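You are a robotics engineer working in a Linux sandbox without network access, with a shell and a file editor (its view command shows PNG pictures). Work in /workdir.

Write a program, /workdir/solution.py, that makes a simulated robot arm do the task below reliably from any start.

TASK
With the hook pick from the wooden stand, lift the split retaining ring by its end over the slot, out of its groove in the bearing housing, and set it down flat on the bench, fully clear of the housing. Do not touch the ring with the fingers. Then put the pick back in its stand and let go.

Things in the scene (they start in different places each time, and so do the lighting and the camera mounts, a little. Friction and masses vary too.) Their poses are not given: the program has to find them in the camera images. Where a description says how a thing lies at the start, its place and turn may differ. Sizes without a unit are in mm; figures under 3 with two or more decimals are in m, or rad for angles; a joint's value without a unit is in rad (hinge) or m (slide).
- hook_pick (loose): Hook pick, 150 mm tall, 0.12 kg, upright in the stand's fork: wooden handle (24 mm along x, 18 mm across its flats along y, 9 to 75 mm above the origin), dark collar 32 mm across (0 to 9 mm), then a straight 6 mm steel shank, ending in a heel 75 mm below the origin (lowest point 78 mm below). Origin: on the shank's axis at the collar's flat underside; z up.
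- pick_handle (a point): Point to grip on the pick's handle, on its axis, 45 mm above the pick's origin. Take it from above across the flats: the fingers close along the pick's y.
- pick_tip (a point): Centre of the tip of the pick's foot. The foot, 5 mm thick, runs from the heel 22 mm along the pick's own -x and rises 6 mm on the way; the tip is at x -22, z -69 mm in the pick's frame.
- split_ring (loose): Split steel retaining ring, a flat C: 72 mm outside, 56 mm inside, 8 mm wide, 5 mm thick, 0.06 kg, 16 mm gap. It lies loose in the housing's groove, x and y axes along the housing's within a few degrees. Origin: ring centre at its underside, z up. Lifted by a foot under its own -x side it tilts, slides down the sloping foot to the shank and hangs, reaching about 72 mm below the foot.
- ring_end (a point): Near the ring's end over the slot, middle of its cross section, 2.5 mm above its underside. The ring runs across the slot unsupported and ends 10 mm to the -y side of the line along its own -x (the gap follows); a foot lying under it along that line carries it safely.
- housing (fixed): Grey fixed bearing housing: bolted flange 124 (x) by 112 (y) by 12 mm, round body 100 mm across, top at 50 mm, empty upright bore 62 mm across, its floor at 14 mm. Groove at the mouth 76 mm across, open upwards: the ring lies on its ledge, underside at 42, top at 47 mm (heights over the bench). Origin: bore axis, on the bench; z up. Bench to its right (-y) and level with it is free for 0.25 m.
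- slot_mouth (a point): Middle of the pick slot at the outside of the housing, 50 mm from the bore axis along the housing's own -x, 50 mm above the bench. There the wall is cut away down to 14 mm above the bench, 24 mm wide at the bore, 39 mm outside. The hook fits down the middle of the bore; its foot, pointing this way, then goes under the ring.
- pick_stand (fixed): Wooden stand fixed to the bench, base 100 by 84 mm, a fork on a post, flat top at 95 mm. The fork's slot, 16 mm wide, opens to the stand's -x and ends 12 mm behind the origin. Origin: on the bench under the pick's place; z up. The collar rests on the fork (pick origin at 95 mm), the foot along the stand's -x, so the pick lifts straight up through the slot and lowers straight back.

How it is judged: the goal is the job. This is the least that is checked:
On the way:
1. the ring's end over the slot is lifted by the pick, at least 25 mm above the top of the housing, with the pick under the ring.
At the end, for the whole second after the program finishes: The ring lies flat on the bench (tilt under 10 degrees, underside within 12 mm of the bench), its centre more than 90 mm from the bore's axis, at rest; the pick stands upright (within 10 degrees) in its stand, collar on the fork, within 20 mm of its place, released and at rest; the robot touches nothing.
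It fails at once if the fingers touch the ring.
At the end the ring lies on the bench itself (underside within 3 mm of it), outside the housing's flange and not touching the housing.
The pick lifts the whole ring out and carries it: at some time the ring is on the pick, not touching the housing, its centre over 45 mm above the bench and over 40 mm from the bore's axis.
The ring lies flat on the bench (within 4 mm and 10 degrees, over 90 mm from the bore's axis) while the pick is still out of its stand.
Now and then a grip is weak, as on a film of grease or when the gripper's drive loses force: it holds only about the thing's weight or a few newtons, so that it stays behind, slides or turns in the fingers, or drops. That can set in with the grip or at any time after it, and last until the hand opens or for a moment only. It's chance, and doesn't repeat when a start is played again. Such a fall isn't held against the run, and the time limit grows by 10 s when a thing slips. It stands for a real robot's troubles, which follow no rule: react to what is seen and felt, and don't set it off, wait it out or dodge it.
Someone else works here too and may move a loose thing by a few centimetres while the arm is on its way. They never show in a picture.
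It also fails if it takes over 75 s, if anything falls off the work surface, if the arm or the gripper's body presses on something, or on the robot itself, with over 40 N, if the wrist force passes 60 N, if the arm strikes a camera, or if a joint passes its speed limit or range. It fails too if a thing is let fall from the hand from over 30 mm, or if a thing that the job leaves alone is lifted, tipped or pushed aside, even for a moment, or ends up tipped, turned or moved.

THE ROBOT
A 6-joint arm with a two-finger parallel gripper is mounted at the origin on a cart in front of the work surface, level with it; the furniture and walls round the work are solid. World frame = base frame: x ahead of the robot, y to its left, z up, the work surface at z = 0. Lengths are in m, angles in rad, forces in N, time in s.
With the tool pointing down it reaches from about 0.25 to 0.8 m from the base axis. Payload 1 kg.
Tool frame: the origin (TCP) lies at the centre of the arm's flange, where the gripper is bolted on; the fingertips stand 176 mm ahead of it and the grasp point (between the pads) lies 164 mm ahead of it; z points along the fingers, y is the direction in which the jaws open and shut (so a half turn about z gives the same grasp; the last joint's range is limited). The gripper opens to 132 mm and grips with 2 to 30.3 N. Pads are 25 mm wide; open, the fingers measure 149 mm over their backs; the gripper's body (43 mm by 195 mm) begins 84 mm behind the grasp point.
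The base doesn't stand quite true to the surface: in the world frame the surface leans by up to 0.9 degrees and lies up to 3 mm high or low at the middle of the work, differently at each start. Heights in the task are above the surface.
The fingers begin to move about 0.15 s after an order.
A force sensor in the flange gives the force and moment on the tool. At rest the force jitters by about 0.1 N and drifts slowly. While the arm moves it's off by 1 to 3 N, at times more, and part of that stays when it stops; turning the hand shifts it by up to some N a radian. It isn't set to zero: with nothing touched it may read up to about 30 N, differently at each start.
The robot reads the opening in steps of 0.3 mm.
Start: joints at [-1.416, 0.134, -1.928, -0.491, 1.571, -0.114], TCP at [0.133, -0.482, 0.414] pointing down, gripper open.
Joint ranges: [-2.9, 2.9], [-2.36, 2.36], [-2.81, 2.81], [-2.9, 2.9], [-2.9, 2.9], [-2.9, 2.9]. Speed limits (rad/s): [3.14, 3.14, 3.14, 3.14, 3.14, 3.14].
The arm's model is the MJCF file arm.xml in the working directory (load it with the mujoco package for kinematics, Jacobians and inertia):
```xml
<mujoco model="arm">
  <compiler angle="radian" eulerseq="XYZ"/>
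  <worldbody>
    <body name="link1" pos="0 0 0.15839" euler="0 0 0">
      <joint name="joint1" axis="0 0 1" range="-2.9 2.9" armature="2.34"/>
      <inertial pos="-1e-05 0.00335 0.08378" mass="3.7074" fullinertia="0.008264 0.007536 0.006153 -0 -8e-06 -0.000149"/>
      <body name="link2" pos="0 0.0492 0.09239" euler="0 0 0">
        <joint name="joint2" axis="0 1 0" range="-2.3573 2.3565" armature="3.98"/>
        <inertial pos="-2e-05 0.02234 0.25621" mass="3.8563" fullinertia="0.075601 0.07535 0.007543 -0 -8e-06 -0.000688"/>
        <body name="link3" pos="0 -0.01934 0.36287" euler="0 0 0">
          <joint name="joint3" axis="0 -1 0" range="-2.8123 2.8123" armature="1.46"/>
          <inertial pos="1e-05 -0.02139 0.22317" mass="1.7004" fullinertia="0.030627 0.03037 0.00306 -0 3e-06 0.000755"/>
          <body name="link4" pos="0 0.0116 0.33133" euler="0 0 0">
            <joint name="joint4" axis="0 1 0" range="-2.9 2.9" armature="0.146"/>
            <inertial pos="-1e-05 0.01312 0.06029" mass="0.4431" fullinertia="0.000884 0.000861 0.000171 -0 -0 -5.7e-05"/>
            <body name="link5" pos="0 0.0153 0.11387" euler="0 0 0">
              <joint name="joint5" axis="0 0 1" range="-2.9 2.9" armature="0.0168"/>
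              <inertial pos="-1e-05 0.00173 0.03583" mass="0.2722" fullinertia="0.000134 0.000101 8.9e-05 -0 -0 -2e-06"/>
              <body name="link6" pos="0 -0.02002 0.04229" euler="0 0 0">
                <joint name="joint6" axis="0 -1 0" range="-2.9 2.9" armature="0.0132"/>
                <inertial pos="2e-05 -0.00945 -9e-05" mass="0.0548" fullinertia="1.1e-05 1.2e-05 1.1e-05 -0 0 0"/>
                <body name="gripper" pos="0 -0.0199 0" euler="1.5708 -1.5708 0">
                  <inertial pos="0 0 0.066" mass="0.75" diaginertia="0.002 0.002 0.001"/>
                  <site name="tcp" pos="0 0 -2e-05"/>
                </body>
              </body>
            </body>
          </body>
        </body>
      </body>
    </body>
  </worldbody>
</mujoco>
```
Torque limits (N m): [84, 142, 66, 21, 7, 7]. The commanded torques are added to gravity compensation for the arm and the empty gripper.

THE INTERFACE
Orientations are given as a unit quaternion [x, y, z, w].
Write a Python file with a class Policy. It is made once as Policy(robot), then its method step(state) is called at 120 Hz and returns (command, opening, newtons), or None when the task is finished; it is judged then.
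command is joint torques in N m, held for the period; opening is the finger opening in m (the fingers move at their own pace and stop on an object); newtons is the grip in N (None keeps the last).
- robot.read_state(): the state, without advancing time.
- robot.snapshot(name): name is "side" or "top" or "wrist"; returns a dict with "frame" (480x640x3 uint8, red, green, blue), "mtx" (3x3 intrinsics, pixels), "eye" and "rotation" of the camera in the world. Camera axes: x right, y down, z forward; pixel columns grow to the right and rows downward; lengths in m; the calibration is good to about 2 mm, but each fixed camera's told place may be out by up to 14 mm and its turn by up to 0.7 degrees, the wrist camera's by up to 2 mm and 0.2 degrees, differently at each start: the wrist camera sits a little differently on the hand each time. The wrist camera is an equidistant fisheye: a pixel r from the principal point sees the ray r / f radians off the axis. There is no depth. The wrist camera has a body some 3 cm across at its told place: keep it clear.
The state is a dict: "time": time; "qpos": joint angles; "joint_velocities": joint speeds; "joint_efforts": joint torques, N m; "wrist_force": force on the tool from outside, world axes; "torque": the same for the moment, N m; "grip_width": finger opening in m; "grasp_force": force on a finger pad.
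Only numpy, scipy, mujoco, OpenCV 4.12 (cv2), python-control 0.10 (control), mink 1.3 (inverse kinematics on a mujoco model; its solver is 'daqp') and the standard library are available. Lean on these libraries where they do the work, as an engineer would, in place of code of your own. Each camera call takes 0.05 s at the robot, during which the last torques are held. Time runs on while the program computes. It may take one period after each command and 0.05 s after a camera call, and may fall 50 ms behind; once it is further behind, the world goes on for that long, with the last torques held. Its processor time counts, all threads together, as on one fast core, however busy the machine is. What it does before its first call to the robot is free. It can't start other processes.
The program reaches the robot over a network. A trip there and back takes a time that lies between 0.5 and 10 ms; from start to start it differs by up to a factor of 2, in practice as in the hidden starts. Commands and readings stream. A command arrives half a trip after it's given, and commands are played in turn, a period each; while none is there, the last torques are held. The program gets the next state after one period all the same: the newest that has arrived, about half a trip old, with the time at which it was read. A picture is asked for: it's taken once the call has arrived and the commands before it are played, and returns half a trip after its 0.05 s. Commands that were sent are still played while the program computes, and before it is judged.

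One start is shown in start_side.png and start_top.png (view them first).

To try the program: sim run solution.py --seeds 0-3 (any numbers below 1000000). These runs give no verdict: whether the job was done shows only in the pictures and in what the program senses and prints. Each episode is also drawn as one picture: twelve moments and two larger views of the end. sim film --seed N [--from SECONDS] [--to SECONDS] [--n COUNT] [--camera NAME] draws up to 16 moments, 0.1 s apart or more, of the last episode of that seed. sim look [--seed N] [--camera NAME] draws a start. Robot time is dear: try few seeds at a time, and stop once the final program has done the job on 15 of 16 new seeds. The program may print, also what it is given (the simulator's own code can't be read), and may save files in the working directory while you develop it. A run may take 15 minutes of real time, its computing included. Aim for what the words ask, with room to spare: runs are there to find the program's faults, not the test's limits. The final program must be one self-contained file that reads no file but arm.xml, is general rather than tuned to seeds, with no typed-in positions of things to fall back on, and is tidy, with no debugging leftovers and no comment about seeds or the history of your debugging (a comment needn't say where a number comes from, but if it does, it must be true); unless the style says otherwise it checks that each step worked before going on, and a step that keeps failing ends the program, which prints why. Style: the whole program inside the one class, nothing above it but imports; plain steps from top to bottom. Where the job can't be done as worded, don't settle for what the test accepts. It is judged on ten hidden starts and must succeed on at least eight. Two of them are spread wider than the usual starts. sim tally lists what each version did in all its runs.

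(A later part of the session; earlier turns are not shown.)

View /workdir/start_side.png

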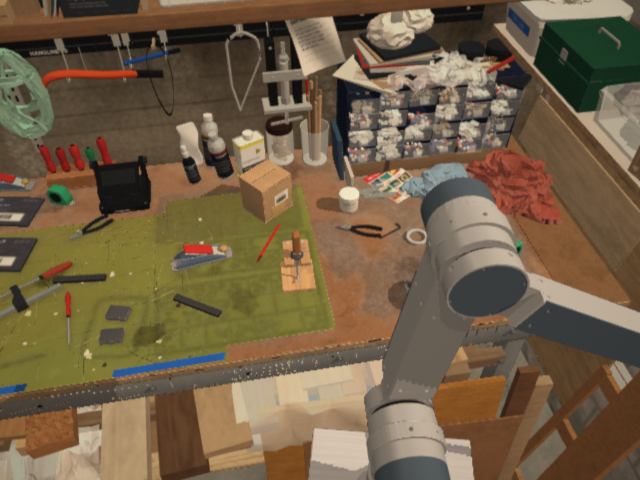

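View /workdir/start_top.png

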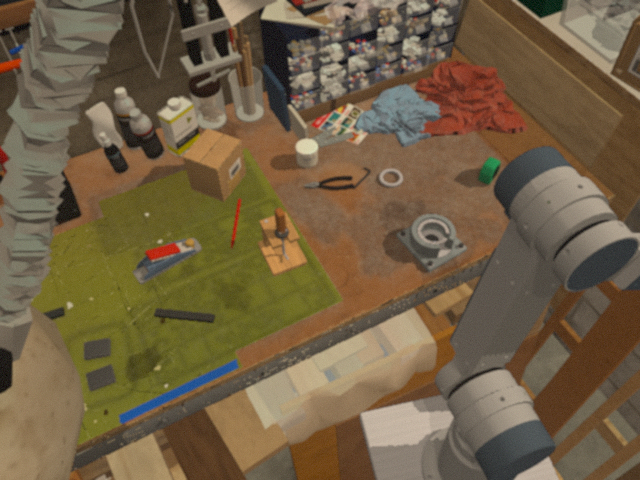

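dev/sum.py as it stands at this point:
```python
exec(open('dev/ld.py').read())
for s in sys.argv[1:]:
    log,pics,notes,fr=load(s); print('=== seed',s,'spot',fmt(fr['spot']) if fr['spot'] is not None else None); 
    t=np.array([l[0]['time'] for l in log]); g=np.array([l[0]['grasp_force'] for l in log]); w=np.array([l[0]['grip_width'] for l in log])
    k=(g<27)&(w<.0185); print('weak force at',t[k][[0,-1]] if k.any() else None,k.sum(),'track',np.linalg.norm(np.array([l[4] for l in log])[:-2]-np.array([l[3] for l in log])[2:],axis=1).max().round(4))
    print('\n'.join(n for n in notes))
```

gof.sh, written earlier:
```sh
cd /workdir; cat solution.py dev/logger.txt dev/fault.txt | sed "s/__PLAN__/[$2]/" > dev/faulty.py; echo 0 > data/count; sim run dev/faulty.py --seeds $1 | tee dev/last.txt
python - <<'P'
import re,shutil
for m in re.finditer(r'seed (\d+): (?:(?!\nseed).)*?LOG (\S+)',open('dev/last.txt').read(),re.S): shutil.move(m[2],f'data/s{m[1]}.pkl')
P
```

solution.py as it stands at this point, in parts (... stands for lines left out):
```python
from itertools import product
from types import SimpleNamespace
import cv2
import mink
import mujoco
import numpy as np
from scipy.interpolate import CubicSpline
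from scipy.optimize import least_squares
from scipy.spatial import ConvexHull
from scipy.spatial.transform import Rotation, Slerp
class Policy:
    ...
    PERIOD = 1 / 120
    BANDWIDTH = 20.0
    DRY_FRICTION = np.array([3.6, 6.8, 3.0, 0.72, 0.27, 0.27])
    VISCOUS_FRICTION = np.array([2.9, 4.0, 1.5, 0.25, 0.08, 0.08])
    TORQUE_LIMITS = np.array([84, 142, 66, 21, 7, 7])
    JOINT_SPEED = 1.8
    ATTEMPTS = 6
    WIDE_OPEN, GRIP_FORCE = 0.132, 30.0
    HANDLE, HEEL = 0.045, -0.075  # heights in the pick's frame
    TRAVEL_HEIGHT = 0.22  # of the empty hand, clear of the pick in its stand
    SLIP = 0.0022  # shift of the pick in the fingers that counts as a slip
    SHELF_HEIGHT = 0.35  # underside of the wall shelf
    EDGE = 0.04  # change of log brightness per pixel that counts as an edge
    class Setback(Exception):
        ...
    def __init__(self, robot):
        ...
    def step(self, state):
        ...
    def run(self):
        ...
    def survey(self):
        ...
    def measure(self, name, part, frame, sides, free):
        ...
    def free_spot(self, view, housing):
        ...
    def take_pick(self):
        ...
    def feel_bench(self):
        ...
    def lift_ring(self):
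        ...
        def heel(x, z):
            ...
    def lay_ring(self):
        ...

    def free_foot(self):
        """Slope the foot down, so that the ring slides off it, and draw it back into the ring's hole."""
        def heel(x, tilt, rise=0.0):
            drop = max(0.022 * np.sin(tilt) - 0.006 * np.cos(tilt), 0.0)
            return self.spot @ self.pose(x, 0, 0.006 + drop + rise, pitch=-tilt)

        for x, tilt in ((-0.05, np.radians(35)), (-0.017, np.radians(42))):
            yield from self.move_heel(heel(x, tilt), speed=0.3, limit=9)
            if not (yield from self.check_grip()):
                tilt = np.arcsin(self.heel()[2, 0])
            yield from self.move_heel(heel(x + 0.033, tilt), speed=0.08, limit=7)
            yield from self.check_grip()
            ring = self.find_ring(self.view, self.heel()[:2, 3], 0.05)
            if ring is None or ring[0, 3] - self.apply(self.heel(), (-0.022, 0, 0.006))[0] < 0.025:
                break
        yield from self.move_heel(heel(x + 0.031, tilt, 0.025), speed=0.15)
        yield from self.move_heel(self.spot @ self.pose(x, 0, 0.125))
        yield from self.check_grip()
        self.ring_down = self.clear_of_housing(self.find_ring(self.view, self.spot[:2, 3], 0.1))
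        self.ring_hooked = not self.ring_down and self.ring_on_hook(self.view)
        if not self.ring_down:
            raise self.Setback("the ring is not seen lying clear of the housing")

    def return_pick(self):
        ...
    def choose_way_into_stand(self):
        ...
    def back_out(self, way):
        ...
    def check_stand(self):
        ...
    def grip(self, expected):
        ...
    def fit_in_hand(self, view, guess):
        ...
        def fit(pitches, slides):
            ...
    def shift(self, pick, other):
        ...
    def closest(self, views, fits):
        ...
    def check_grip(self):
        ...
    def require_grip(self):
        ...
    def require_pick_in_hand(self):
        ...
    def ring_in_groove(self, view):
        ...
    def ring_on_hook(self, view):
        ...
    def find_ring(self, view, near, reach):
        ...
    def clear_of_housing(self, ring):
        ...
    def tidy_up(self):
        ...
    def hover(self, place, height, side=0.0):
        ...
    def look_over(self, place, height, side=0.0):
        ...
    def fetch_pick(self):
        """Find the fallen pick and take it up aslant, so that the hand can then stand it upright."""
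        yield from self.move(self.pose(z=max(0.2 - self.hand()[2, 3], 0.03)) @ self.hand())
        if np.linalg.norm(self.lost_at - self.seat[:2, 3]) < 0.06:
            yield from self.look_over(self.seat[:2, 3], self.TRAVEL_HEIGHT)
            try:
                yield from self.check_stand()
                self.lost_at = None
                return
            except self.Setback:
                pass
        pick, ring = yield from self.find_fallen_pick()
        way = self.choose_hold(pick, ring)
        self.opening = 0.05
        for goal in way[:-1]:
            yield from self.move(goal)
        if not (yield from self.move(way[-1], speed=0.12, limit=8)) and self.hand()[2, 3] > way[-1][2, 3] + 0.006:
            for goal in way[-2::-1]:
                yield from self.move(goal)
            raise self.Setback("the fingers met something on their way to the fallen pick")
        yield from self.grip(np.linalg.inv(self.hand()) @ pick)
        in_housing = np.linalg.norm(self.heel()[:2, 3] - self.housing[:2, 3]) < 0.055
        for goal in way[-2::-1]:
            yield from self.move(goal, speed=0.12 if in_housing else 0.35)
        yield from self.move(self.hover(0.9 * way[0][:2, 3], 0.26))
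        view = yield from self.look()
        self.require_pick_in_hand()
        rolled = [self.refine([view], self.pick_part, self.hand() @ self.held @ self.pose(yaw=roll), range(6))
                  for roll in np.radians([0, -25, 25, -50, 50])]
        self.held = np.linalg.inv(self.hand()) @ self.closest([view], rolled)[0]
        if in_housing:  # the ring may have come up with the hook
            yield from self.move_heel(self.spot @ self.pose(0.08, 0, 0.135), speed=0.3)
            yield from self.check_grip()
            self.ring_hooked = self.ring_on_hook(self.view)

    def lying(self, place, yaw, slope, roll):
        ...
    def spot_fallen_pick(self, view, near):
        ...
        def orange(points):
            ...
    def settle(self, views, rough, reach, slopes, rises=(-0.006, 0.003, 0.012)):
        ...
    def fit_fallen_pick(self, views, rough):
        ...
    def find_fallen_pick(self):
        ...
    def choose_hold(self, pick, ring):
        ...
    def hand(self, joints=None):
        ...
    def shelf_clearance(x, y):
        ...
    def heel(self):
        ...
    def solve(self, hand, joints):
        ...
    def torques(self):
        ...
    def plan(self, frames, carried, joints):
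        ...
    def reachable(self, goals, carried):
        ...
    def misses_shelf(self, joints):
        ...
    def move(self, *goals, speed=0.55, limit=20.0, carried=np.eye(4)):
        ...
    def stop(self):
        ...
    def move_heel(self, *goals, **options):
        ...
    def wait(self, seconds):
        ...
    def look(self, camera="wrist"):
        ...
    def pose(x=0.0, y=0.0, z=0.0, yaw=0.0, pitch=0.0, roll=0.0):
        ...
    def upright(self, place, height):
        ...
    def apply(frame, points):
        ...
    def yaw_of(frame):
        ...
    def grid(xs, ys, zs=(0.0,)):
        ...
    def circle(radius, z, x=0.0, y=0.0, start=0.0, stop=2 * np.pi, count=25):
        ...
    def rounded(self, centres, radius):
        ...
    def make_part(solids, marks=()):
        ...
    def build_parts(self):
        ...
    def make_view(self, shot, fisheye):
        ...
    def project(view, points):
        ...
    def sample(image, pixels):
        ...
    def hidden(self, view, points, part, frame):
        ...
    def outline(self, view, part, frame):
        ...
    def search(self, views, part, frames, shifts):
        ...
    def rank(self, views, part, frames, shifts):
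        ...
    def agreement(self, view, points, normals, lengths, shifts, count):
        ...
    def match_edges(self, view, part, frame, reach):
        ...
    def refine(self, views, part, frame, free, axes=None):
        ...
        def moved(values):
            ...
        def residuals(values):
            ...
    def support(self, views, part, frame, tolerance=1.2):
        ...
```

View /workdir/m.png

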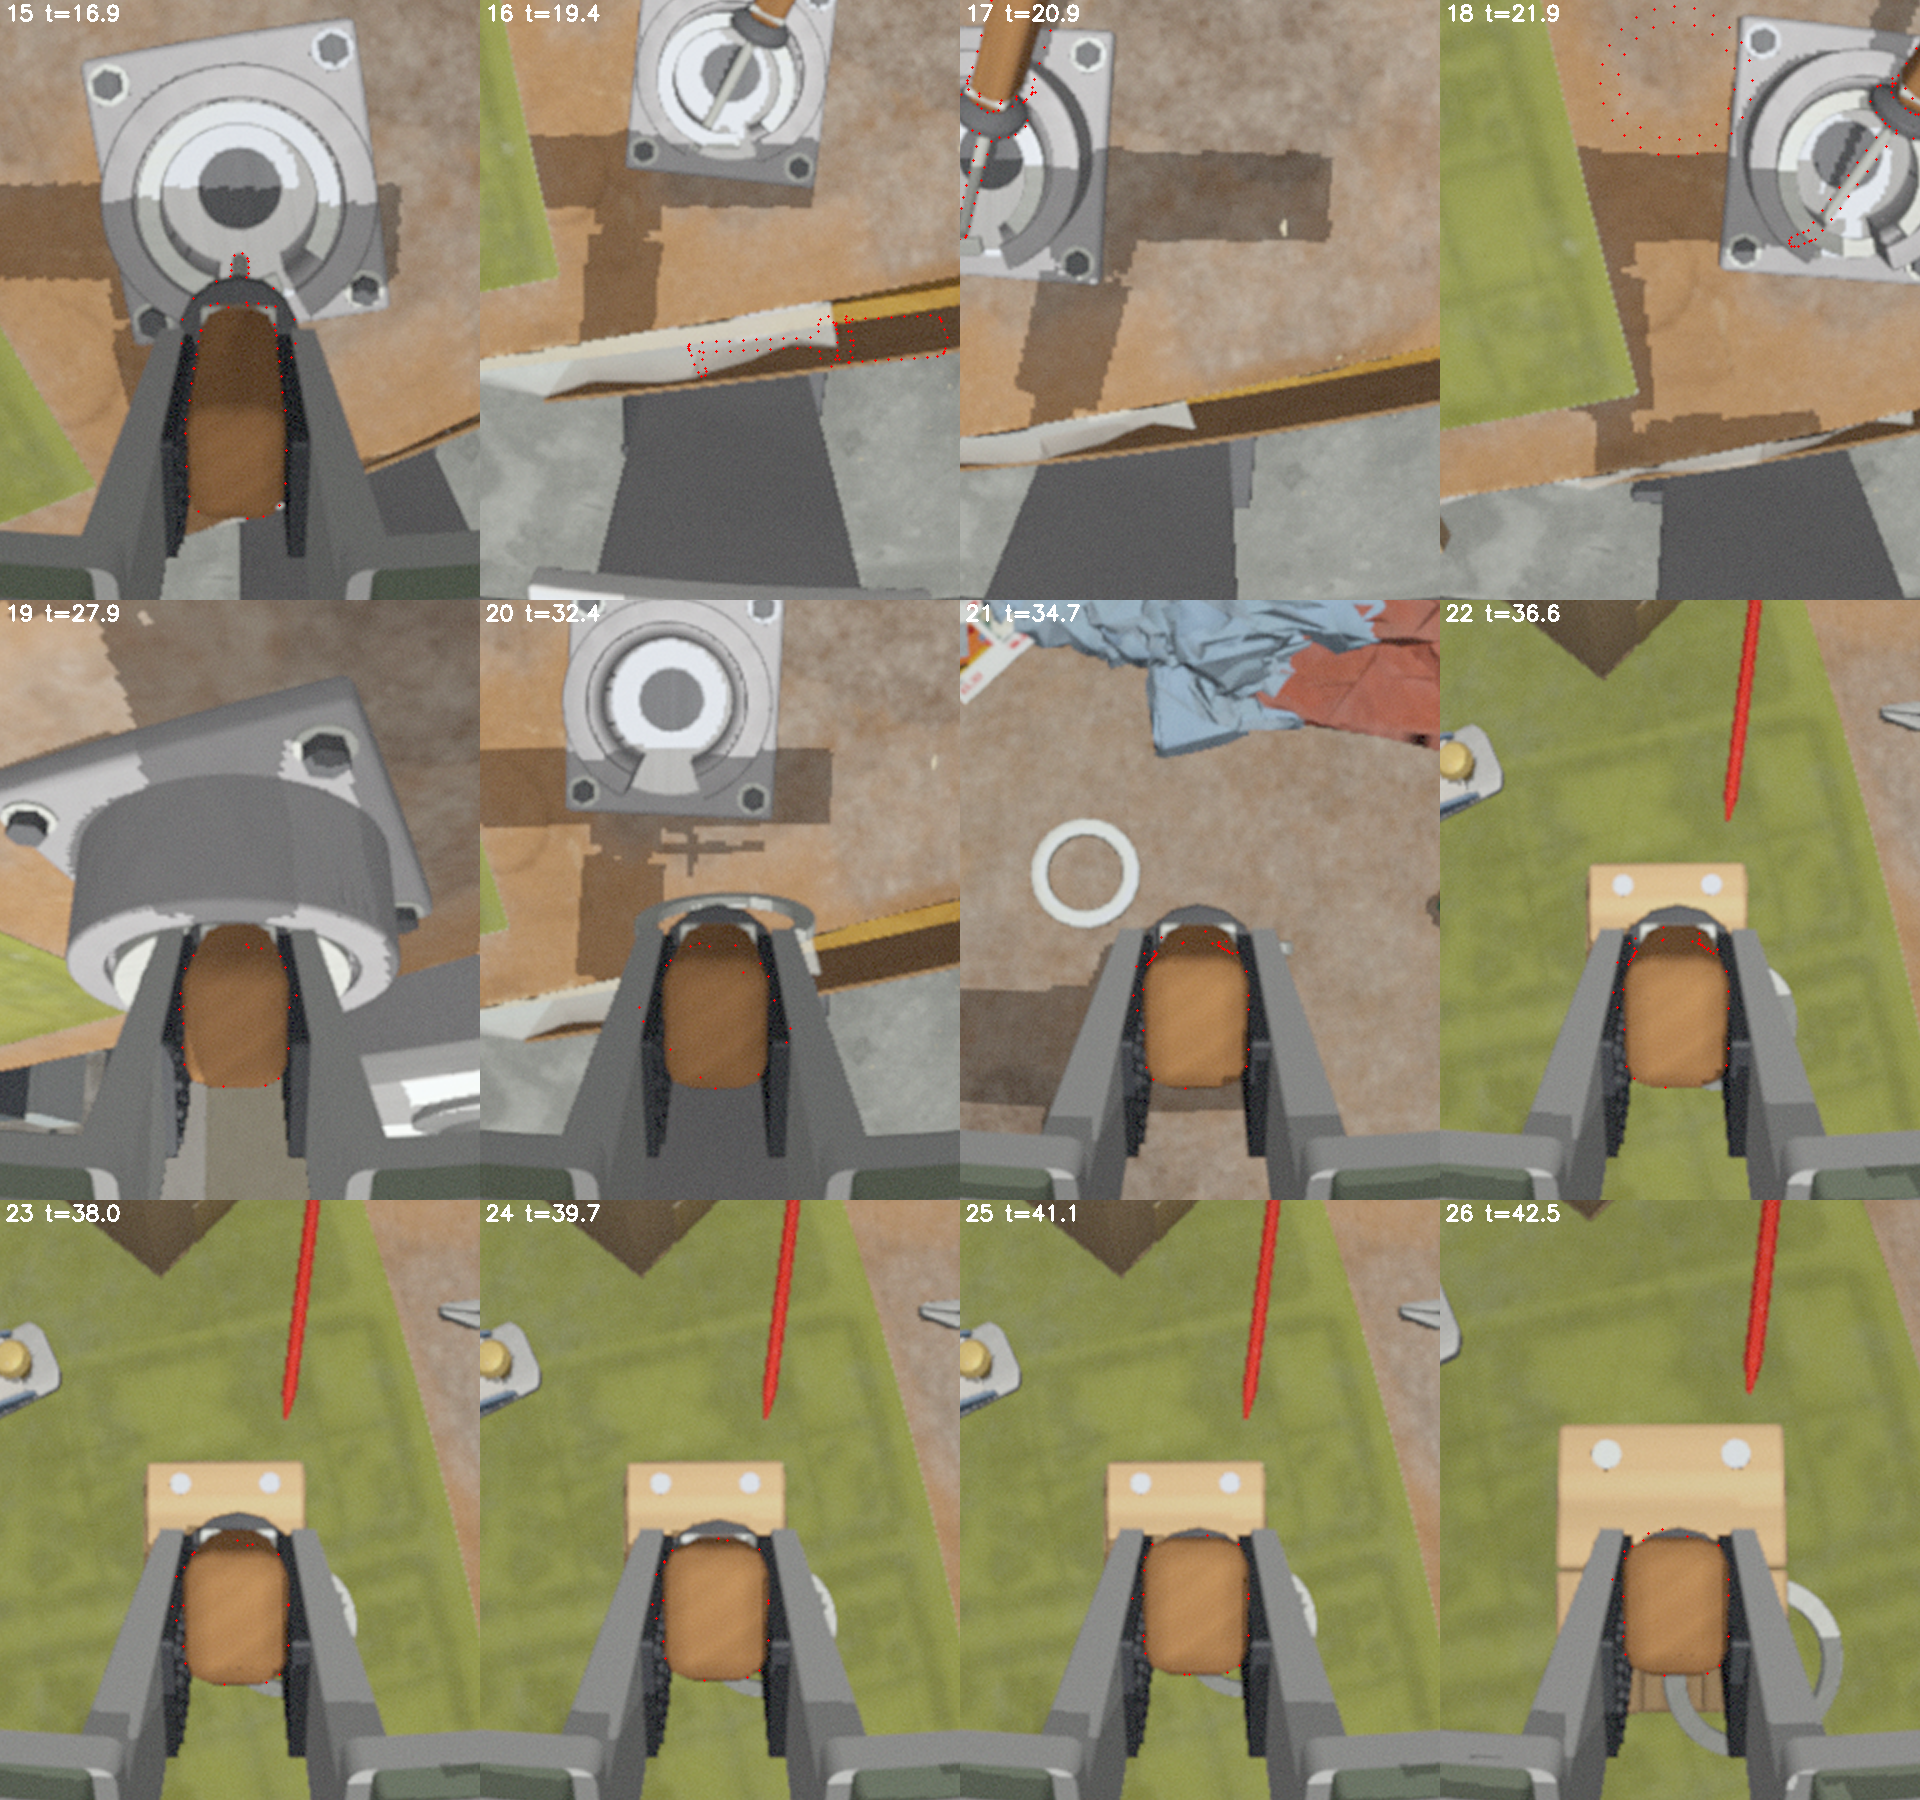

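```bash
cd /workdir && python - <<'P'
exec(open('dev/edit.py').read())
rep("""        if in_housing:  # the ring may have come up with the hook
            yield from self.move_heel(self.spot @ self.pose(0.08, 0, 0.135), speed=0.3)
            yield from self.check_grip()
            self.ring_hooked = self.ring_on_hook(self.view)
""","""        self.ring_hooked = in_housing and not self.ring_in_groove(view)
""")
rep("""        yield from self.move(self.hover(0.9 * way[0][:2, 3], 0.26))
""","""        yield from self.move(self.hover(self.housing[:2, 3] if in_housing else 0.9 * way[0][:2, 3], 0.26))
""")
save()
P
bash dev/gof.sh 12 "('lift',3.8,.9,.021)"
```

```text
seed 12: ran (57.62 s, 3.98 s of it while the program computed)
  peaks (forces smoothed over 0.04 s; joint_speed as a share of its limit): {'wrist_N': 3.84, 'joint_speed': 0.37}
  printed:
    FAULT ('lift', 3.8, 0.9, 0.021)
    Setback at 18.2 s: the pick is not in the hand
    Setback at 39.1 s: a place is out of the arm's reach
    The pick has shifted 18 mm in the fingers at 41.9 s
    Setback at 43.8 s: a place is out of the arm's reach
    Setback at 47.9 s: a place is out of the arm's reach
    Setback at 52.0 s: a place is out of the arm's reach
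    Setback at 56.0 s: a place is out of the arm's reach
    Giving up: 6 attempts have failed
    LOG data/r_29232_32261.pkl
seed 12 drawn, picture: /workdir/pics/film_24_12.png
1 run
```

```bash
cd /workdir && python dev/sum.py 12 | uniq -w 14 | sed -n 18,60p; python dev/show.py 12 "range(19,31)" >/dev/null; cat dev/mc.py | head -30
```

View /workdir/m.png

```text
15.48 pic 13 pick_part HAND [0.8, -0.2, -44.3, 0.0, -0.8, -0.0] 0.85
16.29 pic 14 pick_part HAND [0.7, -0.1, -44.0, 0.0, -0.4, 0.0] 0.89
16.87 pic 15 pick_part HAND [0.7, -0.1, -44.0, 0.0, -0.6, -0.0] 0.88
16.96 FAULT
19.29 pic 16 pick_part  [558.2, 23.7, 53.4, -25.6, 87.1, -7.4] 0.8
21.77 pic 18 pick_part  [560.0, 23.0, 56.0, -13.9, 64.9, 4.1] 0.5
21.77 pic 18 ring_part  [500.4, 118.6, 5.6, 0.0, 0.0, 0.0] 0.21
28.47 pic 19 pick_part HAND [-19.0, -0.0, -33.0, -0.5, 31.8, -0.1] 0.88
33.25 pic 20 pick_part HAND [-18.6, -0.1, -32.6, -0.6, 31.9, -0.3] 0.83
36.62 pic 21 pick_part HAND [-19.3, -0.1, -33.8, -0.6, 31.8, -0.3] 0.94
37.67 pic 22 pick_part HAND [-19.3, -0.1, -33.8, -0.6, 31.8, -0.3] 0.94
39.08 pic 23 pick_part HAND [-19.3, -0.2, -33.7, -0.6, 31.9, -0.3] 0.89
40.88 pic 24 pick_part HAND [-19.1, -0.1, -33.8, -0.6, 31.7, -0.3] 0.91
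41.88 pic 25 pick_part HAND [-19.2, -0.1, -33.8, -0.6, 31.8, -0.3] 0.89
43.76 pic 26 pick_part HAND [-11.5, -0.1, -36.9, -0.6, 24.5, -0.2] 0.83
45.54 pic 27 pick_part HAND [-11.6, -0.1, -36.7, -0.6, 24.7, -0.2] 0.89
46.55 pic 28 pick_part HAND [-11.8, -0.1, -37.5, -0.6, 24.6, -0.2] 0.79
47.89 pic 29 pick_part HAND [-11.5, -0.1, -36.6, -0.6, 24.5, -0.2] 0.82
49.60 pic 30 pick_part HAND [-11.4, -0.1, -36.7, -0.6, 24.6, -0.2] 0.84
50.62 pic 31 pick_part HAND [-11.6, -0.1, -36.6, -0.6, 24.6, -0.2] 0.86
51.96 pic 32 pick_part HAND [-11.7, -0.1, -36.8, -0.6, 24.6, -0.2] 0.84
53.67 pic 33 pick_part HAND [-11.4, -0.1, -36.5, -0.6, 24.5, -0.2] 0.81
54.67 pic 34 pick_part HAND [-11.6, -0.1, -36.9, -0.6, 24.6, -0.2] 0.89
56.02 pic 35 pick_part HAND [-11.6, -0.1, -36.5, -0.6, 24.6, -0.2] 0.84
exec(open('dev/ld.py').read())
class R:
    def read_state(s): return dict(qpos=np.array([0,.3,-1.6,-.4,1.57,0]),wrist_force=np.zeros(3))
from multiprocessing import Pool
def one(i):
    p=Policy(R()); r=np.random.default_rng(i)
    p.housing=p.pose(r.uniform(.48,.7),r.uniform(-.07,.11),0,r.uniform(-.7,.5)); p.seat=p.pose(r.uniform(.4,.65),r.uniform(.25,.45),.095,r.uniform(-.35,.25)); p.stand=p.seat@p.pose(z=-.095); p.spot=p.pose(.6,-.22,0)
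    while True:
        a=max(r.uniform(-.4,1),0); c=a*p.seat[:2,3]+(1-a)*p.spot[:2,3]; yaw=r.uniform(-np.pi,np.pi); g=c+.13*np.array([np.cos(yaw),np.sin(yaw)])
        if min(np.linalg.norm(g-p.housing[:2,3]),np.linalg.norm(g-p.stand[:2,3]))>.11 and g[0]>.4: break
    pick=p.lying(g,yaw,.06,r.choice([0,np.pi,np.pi/2+.5,-np.pi/2-.5,np.pi/2-.5,-np.pi/2+.5]))
    mid=p.upright(np.maximum(g*min(1,.62/np.linalg.norm(g)),[0,-.12]),.22); p.target=p.plan([p.hand(p.target),mid],np.eye(4),p.target)[0][-1]
    rel=round(np.degrees((yaw-np.arctan2(g[1],g[0])+np.pi)%(2*np.pi)-np.pi))
    try: way=p.choose_hold(pick,None); h=way[-1]
    except p.Setback: return rel,round(np.linalg.norm(g),2),'nohold'
    p.held=np.linalg.inv(h)@pick; lean=round(np.degrees(np.arccos(h[2,2])))
    q=p.plan([p.hand(p.target),way[0]],np.eye(4),p.target)[0][-1]; q=p.plan([way[0],p.hover(.9*way[0][:2,3],.26)],np.eye(4),q)[0]
    if q is None: return rel,0,'nomid',lean
    p.target=q[-1]
    try: t,_=p.choose_way_into_stand()
    except p.Setback: return rel,round(np.linalg.norm(g),2),'noway',lean
    return rel,round(np.linalg.norm(g),2),'ok',lean,round(np.degrees(t))
with Pool(4) as P: Z=P.map(one,range(120))
from collections import Counter
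print(Counter((z[2],z[3] if len(z)>3 else 0) for z in Z)); print([(z[0],float(z[1]))+z[2:] for z in sorted(Z) if z[2]!='ok']); print(Counter(z[4] for z in Z if z[2]=='ok'))
```

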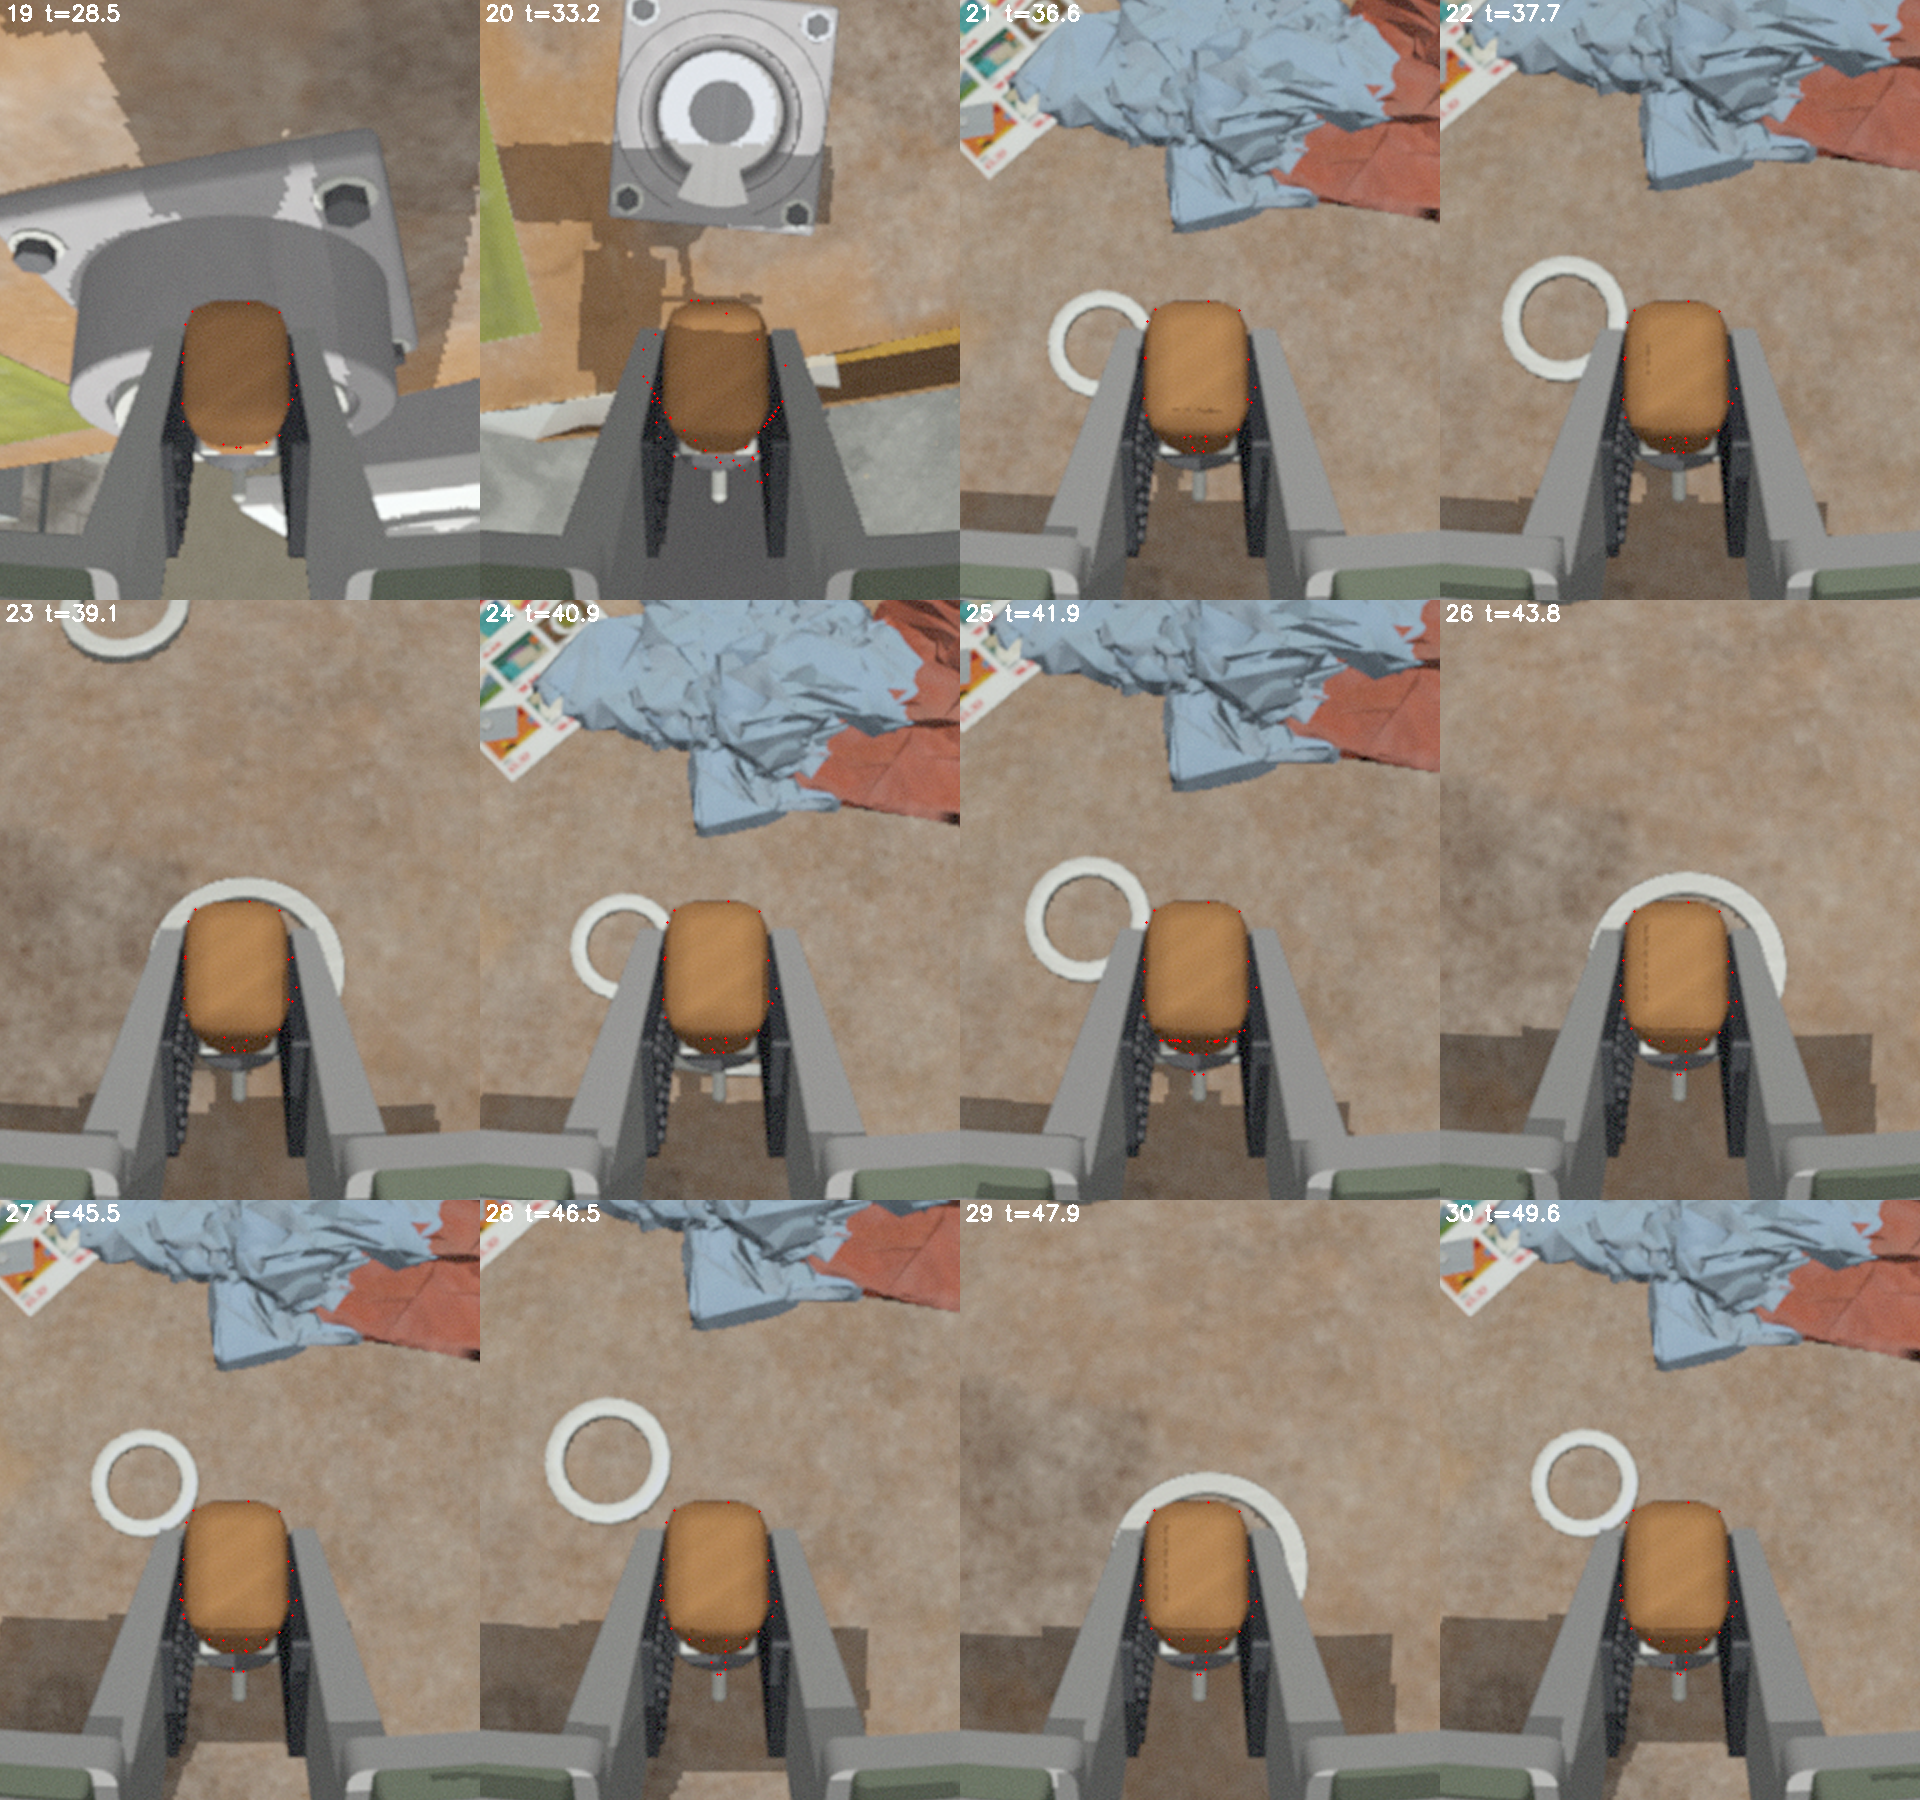

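```bash
cd /workdir && cat > dev/t18.py <<'P'
exec(open('dev/ld.py').read())
class R:
    def read_state(s): return dict(qpos=np.array([0,.3,-1.6,-.4,1.57,0]),wrist_force=np.zeros(3))
for xy in ((.46,-.15),(.5,-.17),(.55,-.19),(.59,-.2),(.62,-.15),(.65,-.1)):
  out=[]
  for hp in (-20,0,15,32):
    p=Policy(R()); p.held=p.pose(pitch=np.radians(hp))@p.pose(z=-.045); c=p.held@p.pose(z=p.HEEL); spot=p.pose(*xy)
    q=p.plan([p.hand(p.target)@c,spot@p.pose(-.05,0,.008)],c,p.target)[0]
    if q is None: out.append(None); continue
    p.target=q[-1]; best=0
    for t in range(2,70,2):
        if p.plan([p.hand(p.target)@c,spot@p.pose(-.05,0,.012,pitch=-np.radians(t))],c,p.target)[0] is None: break
        best=t
    out.append(best)
  print(xy,out)
P
python dev/t18.py
```

```text
(0.46, -0.15) [40, 28, 22, 18]
(0.5, -0.17) [64, 48, 36, 22]
(0.55, -0.19) [68, 54, 42, 28]
(0.59, -0.2) [68, 54, 42, 28]
(0.62, -0.15) [66, 52, 40, 28]
(0.65, -0.1) [66, 52, 40, 26]
```

```bash
cd /workdir && python - <<'P'
exec(open('dev/edit.py').read())
rep("""np.radians(42))):
            yield from self.move_heel(heel(x, tilt), speed=0.3, limit=9)
""","""np.radians(42))):
            while tilt > np.radians(20) and not self.reachable([heel(x, tilt)], self.held @ self.pose(z=self.HEEL)):
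                tilt -= np.radians(4)
            yield from self.move_heel(heel(x, tilt), speed=0.3, limit=9)
""")
save()
P
cat > dev/t19.py <<'P'
exec(open('dev/ld.py').read())
class R:
    def read_state(s): return dict(qpos=np.array([0,.3,-1.6,-.4,1.57,0]),wrist_force=np.zeros(3))
for xy in ((.612,-.243),(.55,-.262),(.5,-.275),(.567,-.19),(.59,-.2),(.62,-.15),(.65,-.1),(.64,-.02)):
    p=Policy(R()); p.held=p.pose(z=-.045); c=p.held@p.pose(z=p.HEEL); spot=p.pose(*xy)
    p.target=p.plan([p.hand(p.target)@c,spot@p.pose(-.05,0,.008)],c,p.target)[0][-1]; t=time.time()
    print(xy,round(p.shelf_clearance(*xy),3),[p.reachable([spot@p.pose(x,0,.014,pitch=-np.radians(a))],c) for x,a in((-.05,35),(-.017,42))],time.time()-t)
P
python dev/t19.py; bash dev/gof.sh 12 "('lift',3.8,.9,.021)"
```

```text
(0.612, -0.243) 0.166 [True, True] 0.010741472244262695
(0.55, -0.262) 0.164 [True, True] 0.010695934295654297
(0.5, -0.275) 0.164 [True, True] 0.010076284408569336
(0.567, -0.19) 0.229 [True, True] 0.011336088180541992
(0.59, -0.2) 0.213 [True, True] 0.019342899322509766
(0.62, -0.15) 0.254 [True, True] 0.010704517364501953
(0.65, -0.1) 0.294 [True, True] 0.019211769104003906
(0.64, -0.02) 0.374 [True, True] 0.020177602767944336
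seed 12: ran (59.14 s, 3.85 s of it while the program computed)
  peaks (forces smoothed over 0.04 s; joint_speed as a share of its limit): {'wrist_N': 3.84, 'joint_speed': 0.57}
  printed:
    FAULT ('lift', 3.8, 0.9, 0.021)
    Setback at 18.4 s: the pick is not in the hand
    Setback at 42.3 s: the ring is not seen lying clear of the housing
    Setback at 49.7 s: the ring is not seen lying clear of the housing
    Done: the ring lies on the bench and the pick is in its stand
    LOG data/r_29232_32261.pkl
seed 12 drawn, picture: /workdir/pics/film_25_12.png
1 run
```

View /workdir/pics/film_25_12.png

```bash
cd /workdir && python dev/sum.py 12 | uniq -w 14 | sed -n 22,60p; awk 'length>125{print FILENAME": "FNR": "length}' solution.py; python -m pyflakes solution.py 2>&1 | head; grep -n "#" solution.py; for n in $(grep -oP '(?<=def )\w+' solution.py | sort -u); do c=$(grep -c "\b$n\b" solution.py); [ $c -lt 2 ] && echo unused $n; done
```

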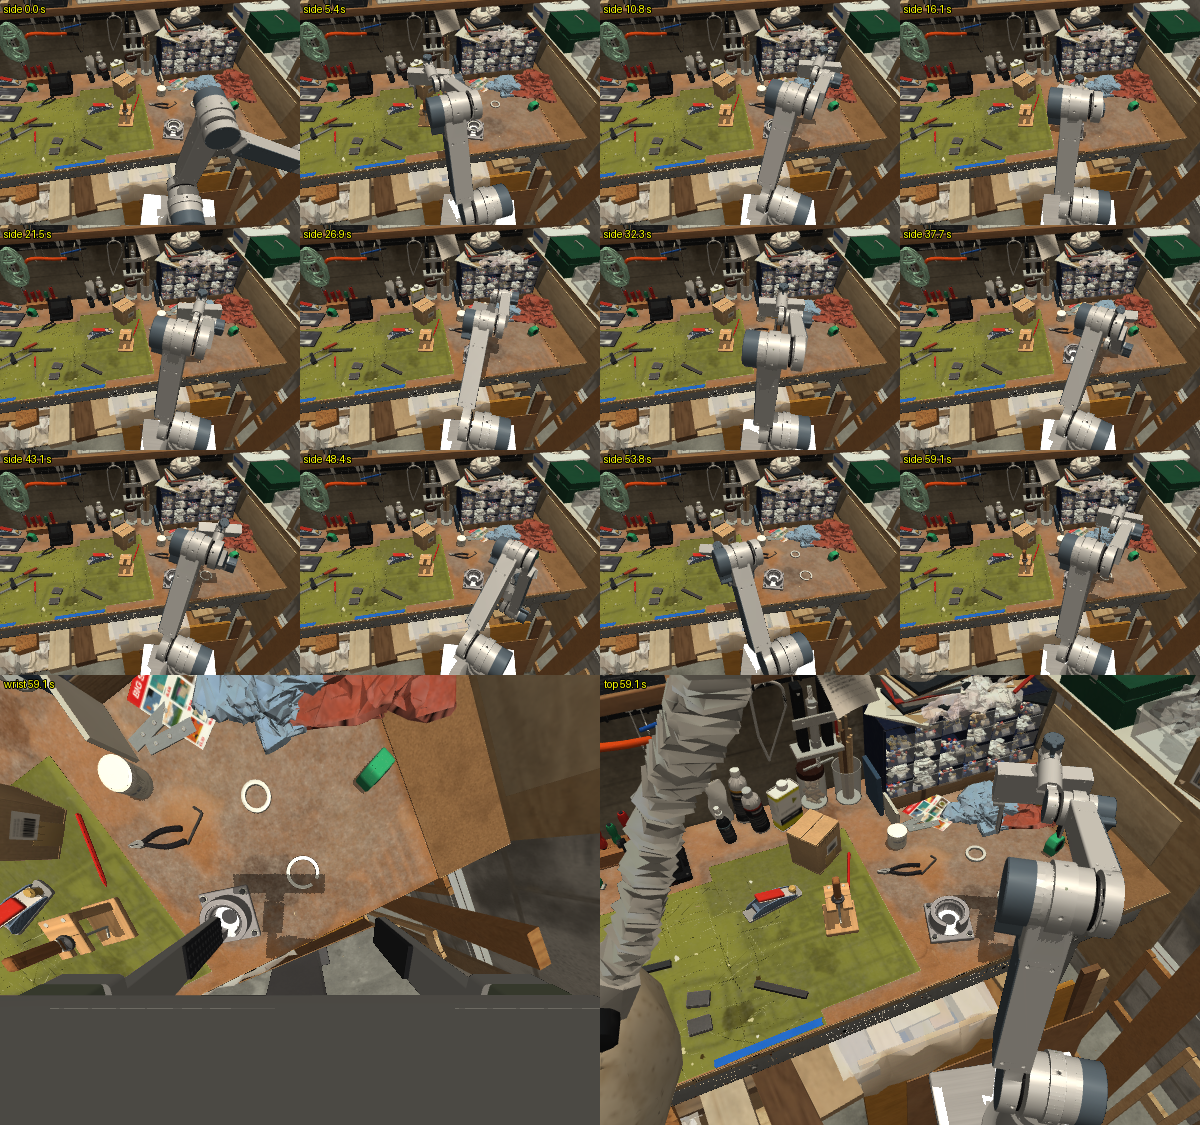

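```text
19.51 pic 16 pick_part  [557.0, 20.3, 58.6, -21.5, 87.2, 2.4] 0.78
22.25 pic 18 pick_part  [559.0, 19.3, 56.7, -15.1, 64.3, 6.9] 0.51
22.25 pic 18 ring_part  [618.5, 17.5, 5.4, 0.0, 0.0, 0.0] 0.21
28.46 pic 19 pick_part HAND [-21.7, -0.1, -32.3, -0.1, 35.6, 0.0] 0.76
32.67 pic 20 pick_part HAND [-21.7, -0.1, -32.6, 0.2, 35.6, 0.2] 0.74
36.16 pic 21 pick_part HAND [-22.1, -0.2, -33.2, 0.2, 35.8, 0.2] 0.91
37.17 pic 22 pick_part HAND [-22.0, -0.2, -33.3, 0.2, 35.6, 0.2] 0.91
38.51 pic 23 pick_part HAND [-22.2, -0.2, -33.7, 0.2, 35.8, 0.2] 0.88
39.61 pic 24 pick_part HAND [-22.2, -0.1, -33.5, 0.2, 35.9, 0.2] 0.89
40.61 pic 25 pick_part HAND [-22.0, -0.1, -33.3, 0.2, 35.7, 0.2] 0.92
40.61 pic 25 ring_part  [548.4, -196.6, 5.4, 0.0, 0.0, 0.0] 0.36
42.26 pic 26 pick_part HAND [-22.0, -0.2, -33.6, 0.2, 35.7, 0.2] 0.96
42.26 pic 26 ring_part  [519.6, -247.4, 5.4, 0.0, 0.0, 0.0] 0.18
43.72 pic 27 pick_part HAND [-21.9, -0.2, -33.1, 0.2, 35.7, 0.2] 0.92
44.81 pic 28 pick_part HAND [-22.0, -0.2, -33.3, 0.2, 35.7, 0.2] 0.89
46.15 pic 29 pick_part HAND [-22.2, -0.2, -33.4, 0.2, 35.8, 0.2] 0.91
47.15 pic 30 pick_part HAND [-22.3, -0.2, -33.7, 0.2, 35.9, 0.2] 0.87
48.14 pic 31 pick_part HAND [-22.0, -0.1, -33.2, 0.2, 35.8, 0.2] 0.88
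48.14 pic 31 ring_part  [547.8, -196.5, 5.4, 0.0, 0.0, 0.0] 0.27
49.73 pic 32 pick_part HAND [-22.0, -0.2, -33.5, 0.2, 35.7, 0.2] 0.92
49.73 pic 32 ring_part  [518.5, -248.8, 5.4, 0.0, 0.0, 0.0] 0.14
51.61 pic 33 pick_part HAND [-21.6, -0.2, -33.1, 0.2, 35.5, 0.2] 0.92
52.68 pic 34 pick_part HAND [-22.1, -0.2, -33.3, 0.2, 35.7, 0.2] 0.91
53.23 STOPPED 3 [571.5, 310.3, 136.4, 1.8, -35.8, 0.3]
55.59 pic 35 pick_part  [574.2, 310.7, 97.0, 2.7, 0.0, 0.0] 0.87
57.51 pic 36 ring_part  [589.0, -149.3, 5.4, 0.0, 0.0, 0.0] 0.94
solution.py: 307: 127
solution.py: 560: 131
solution.py: 563: 127
solution.py: 570: 132
29:    HANDLE, HEEL = 0.045, -0.075  # heights in the pick's frame
30:    TRAVEL_HEIGHT = 0.22  # of the empty hand, clear of the pick in its stand
31:    SLIP = 0.0022  # shift of the pick in the fingers that counts as a slip
32:    SHELF_HEIGHT = 0.35  # underside of the wall shelf
33:    EDGE = 0.04  # change of log brightness per pixel that counts as an edge
52:        self.held = None  # the pick's frame in the hand's, while it is held
53:        self.lost_at = None  # where the pick was last had, while it is neither held nor in its stand
54:        self.ring_seen_at = None  # where the ring was last had, once it has left its groove
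55:        self.pick_turn = 0.0  # of the pick in its stand
72:    # ------------------------------------------------------------------ the job
147:        for _ in range(2):  # the second look, from the gripping place, shows if the pick has been moved meanwhile
203:        # Touch down briskly and at a shallow angle: a ring left standing on its rim rolls its gap round to the foot.
276:    # ------------------------------------------------------------------ checks
373:    # ------------------------------------------------------------------ recovery
468:        if np.linalg.norm(rough[:2, 3] - self.housing[:2, 3]) < 0.1:  # it may lie across the housing's top
519:    # ------------------------------------------------------------------ motion
608:                       np.sqrt(5.77 * length / (0.6 if gently else 1.45)), 0.2)  # peaks of a minimum-jerk move
652:    # ------------------------------------------------------------------ geometry
733:    # ------------------------------------------------------------------ vision
unused __init__
```

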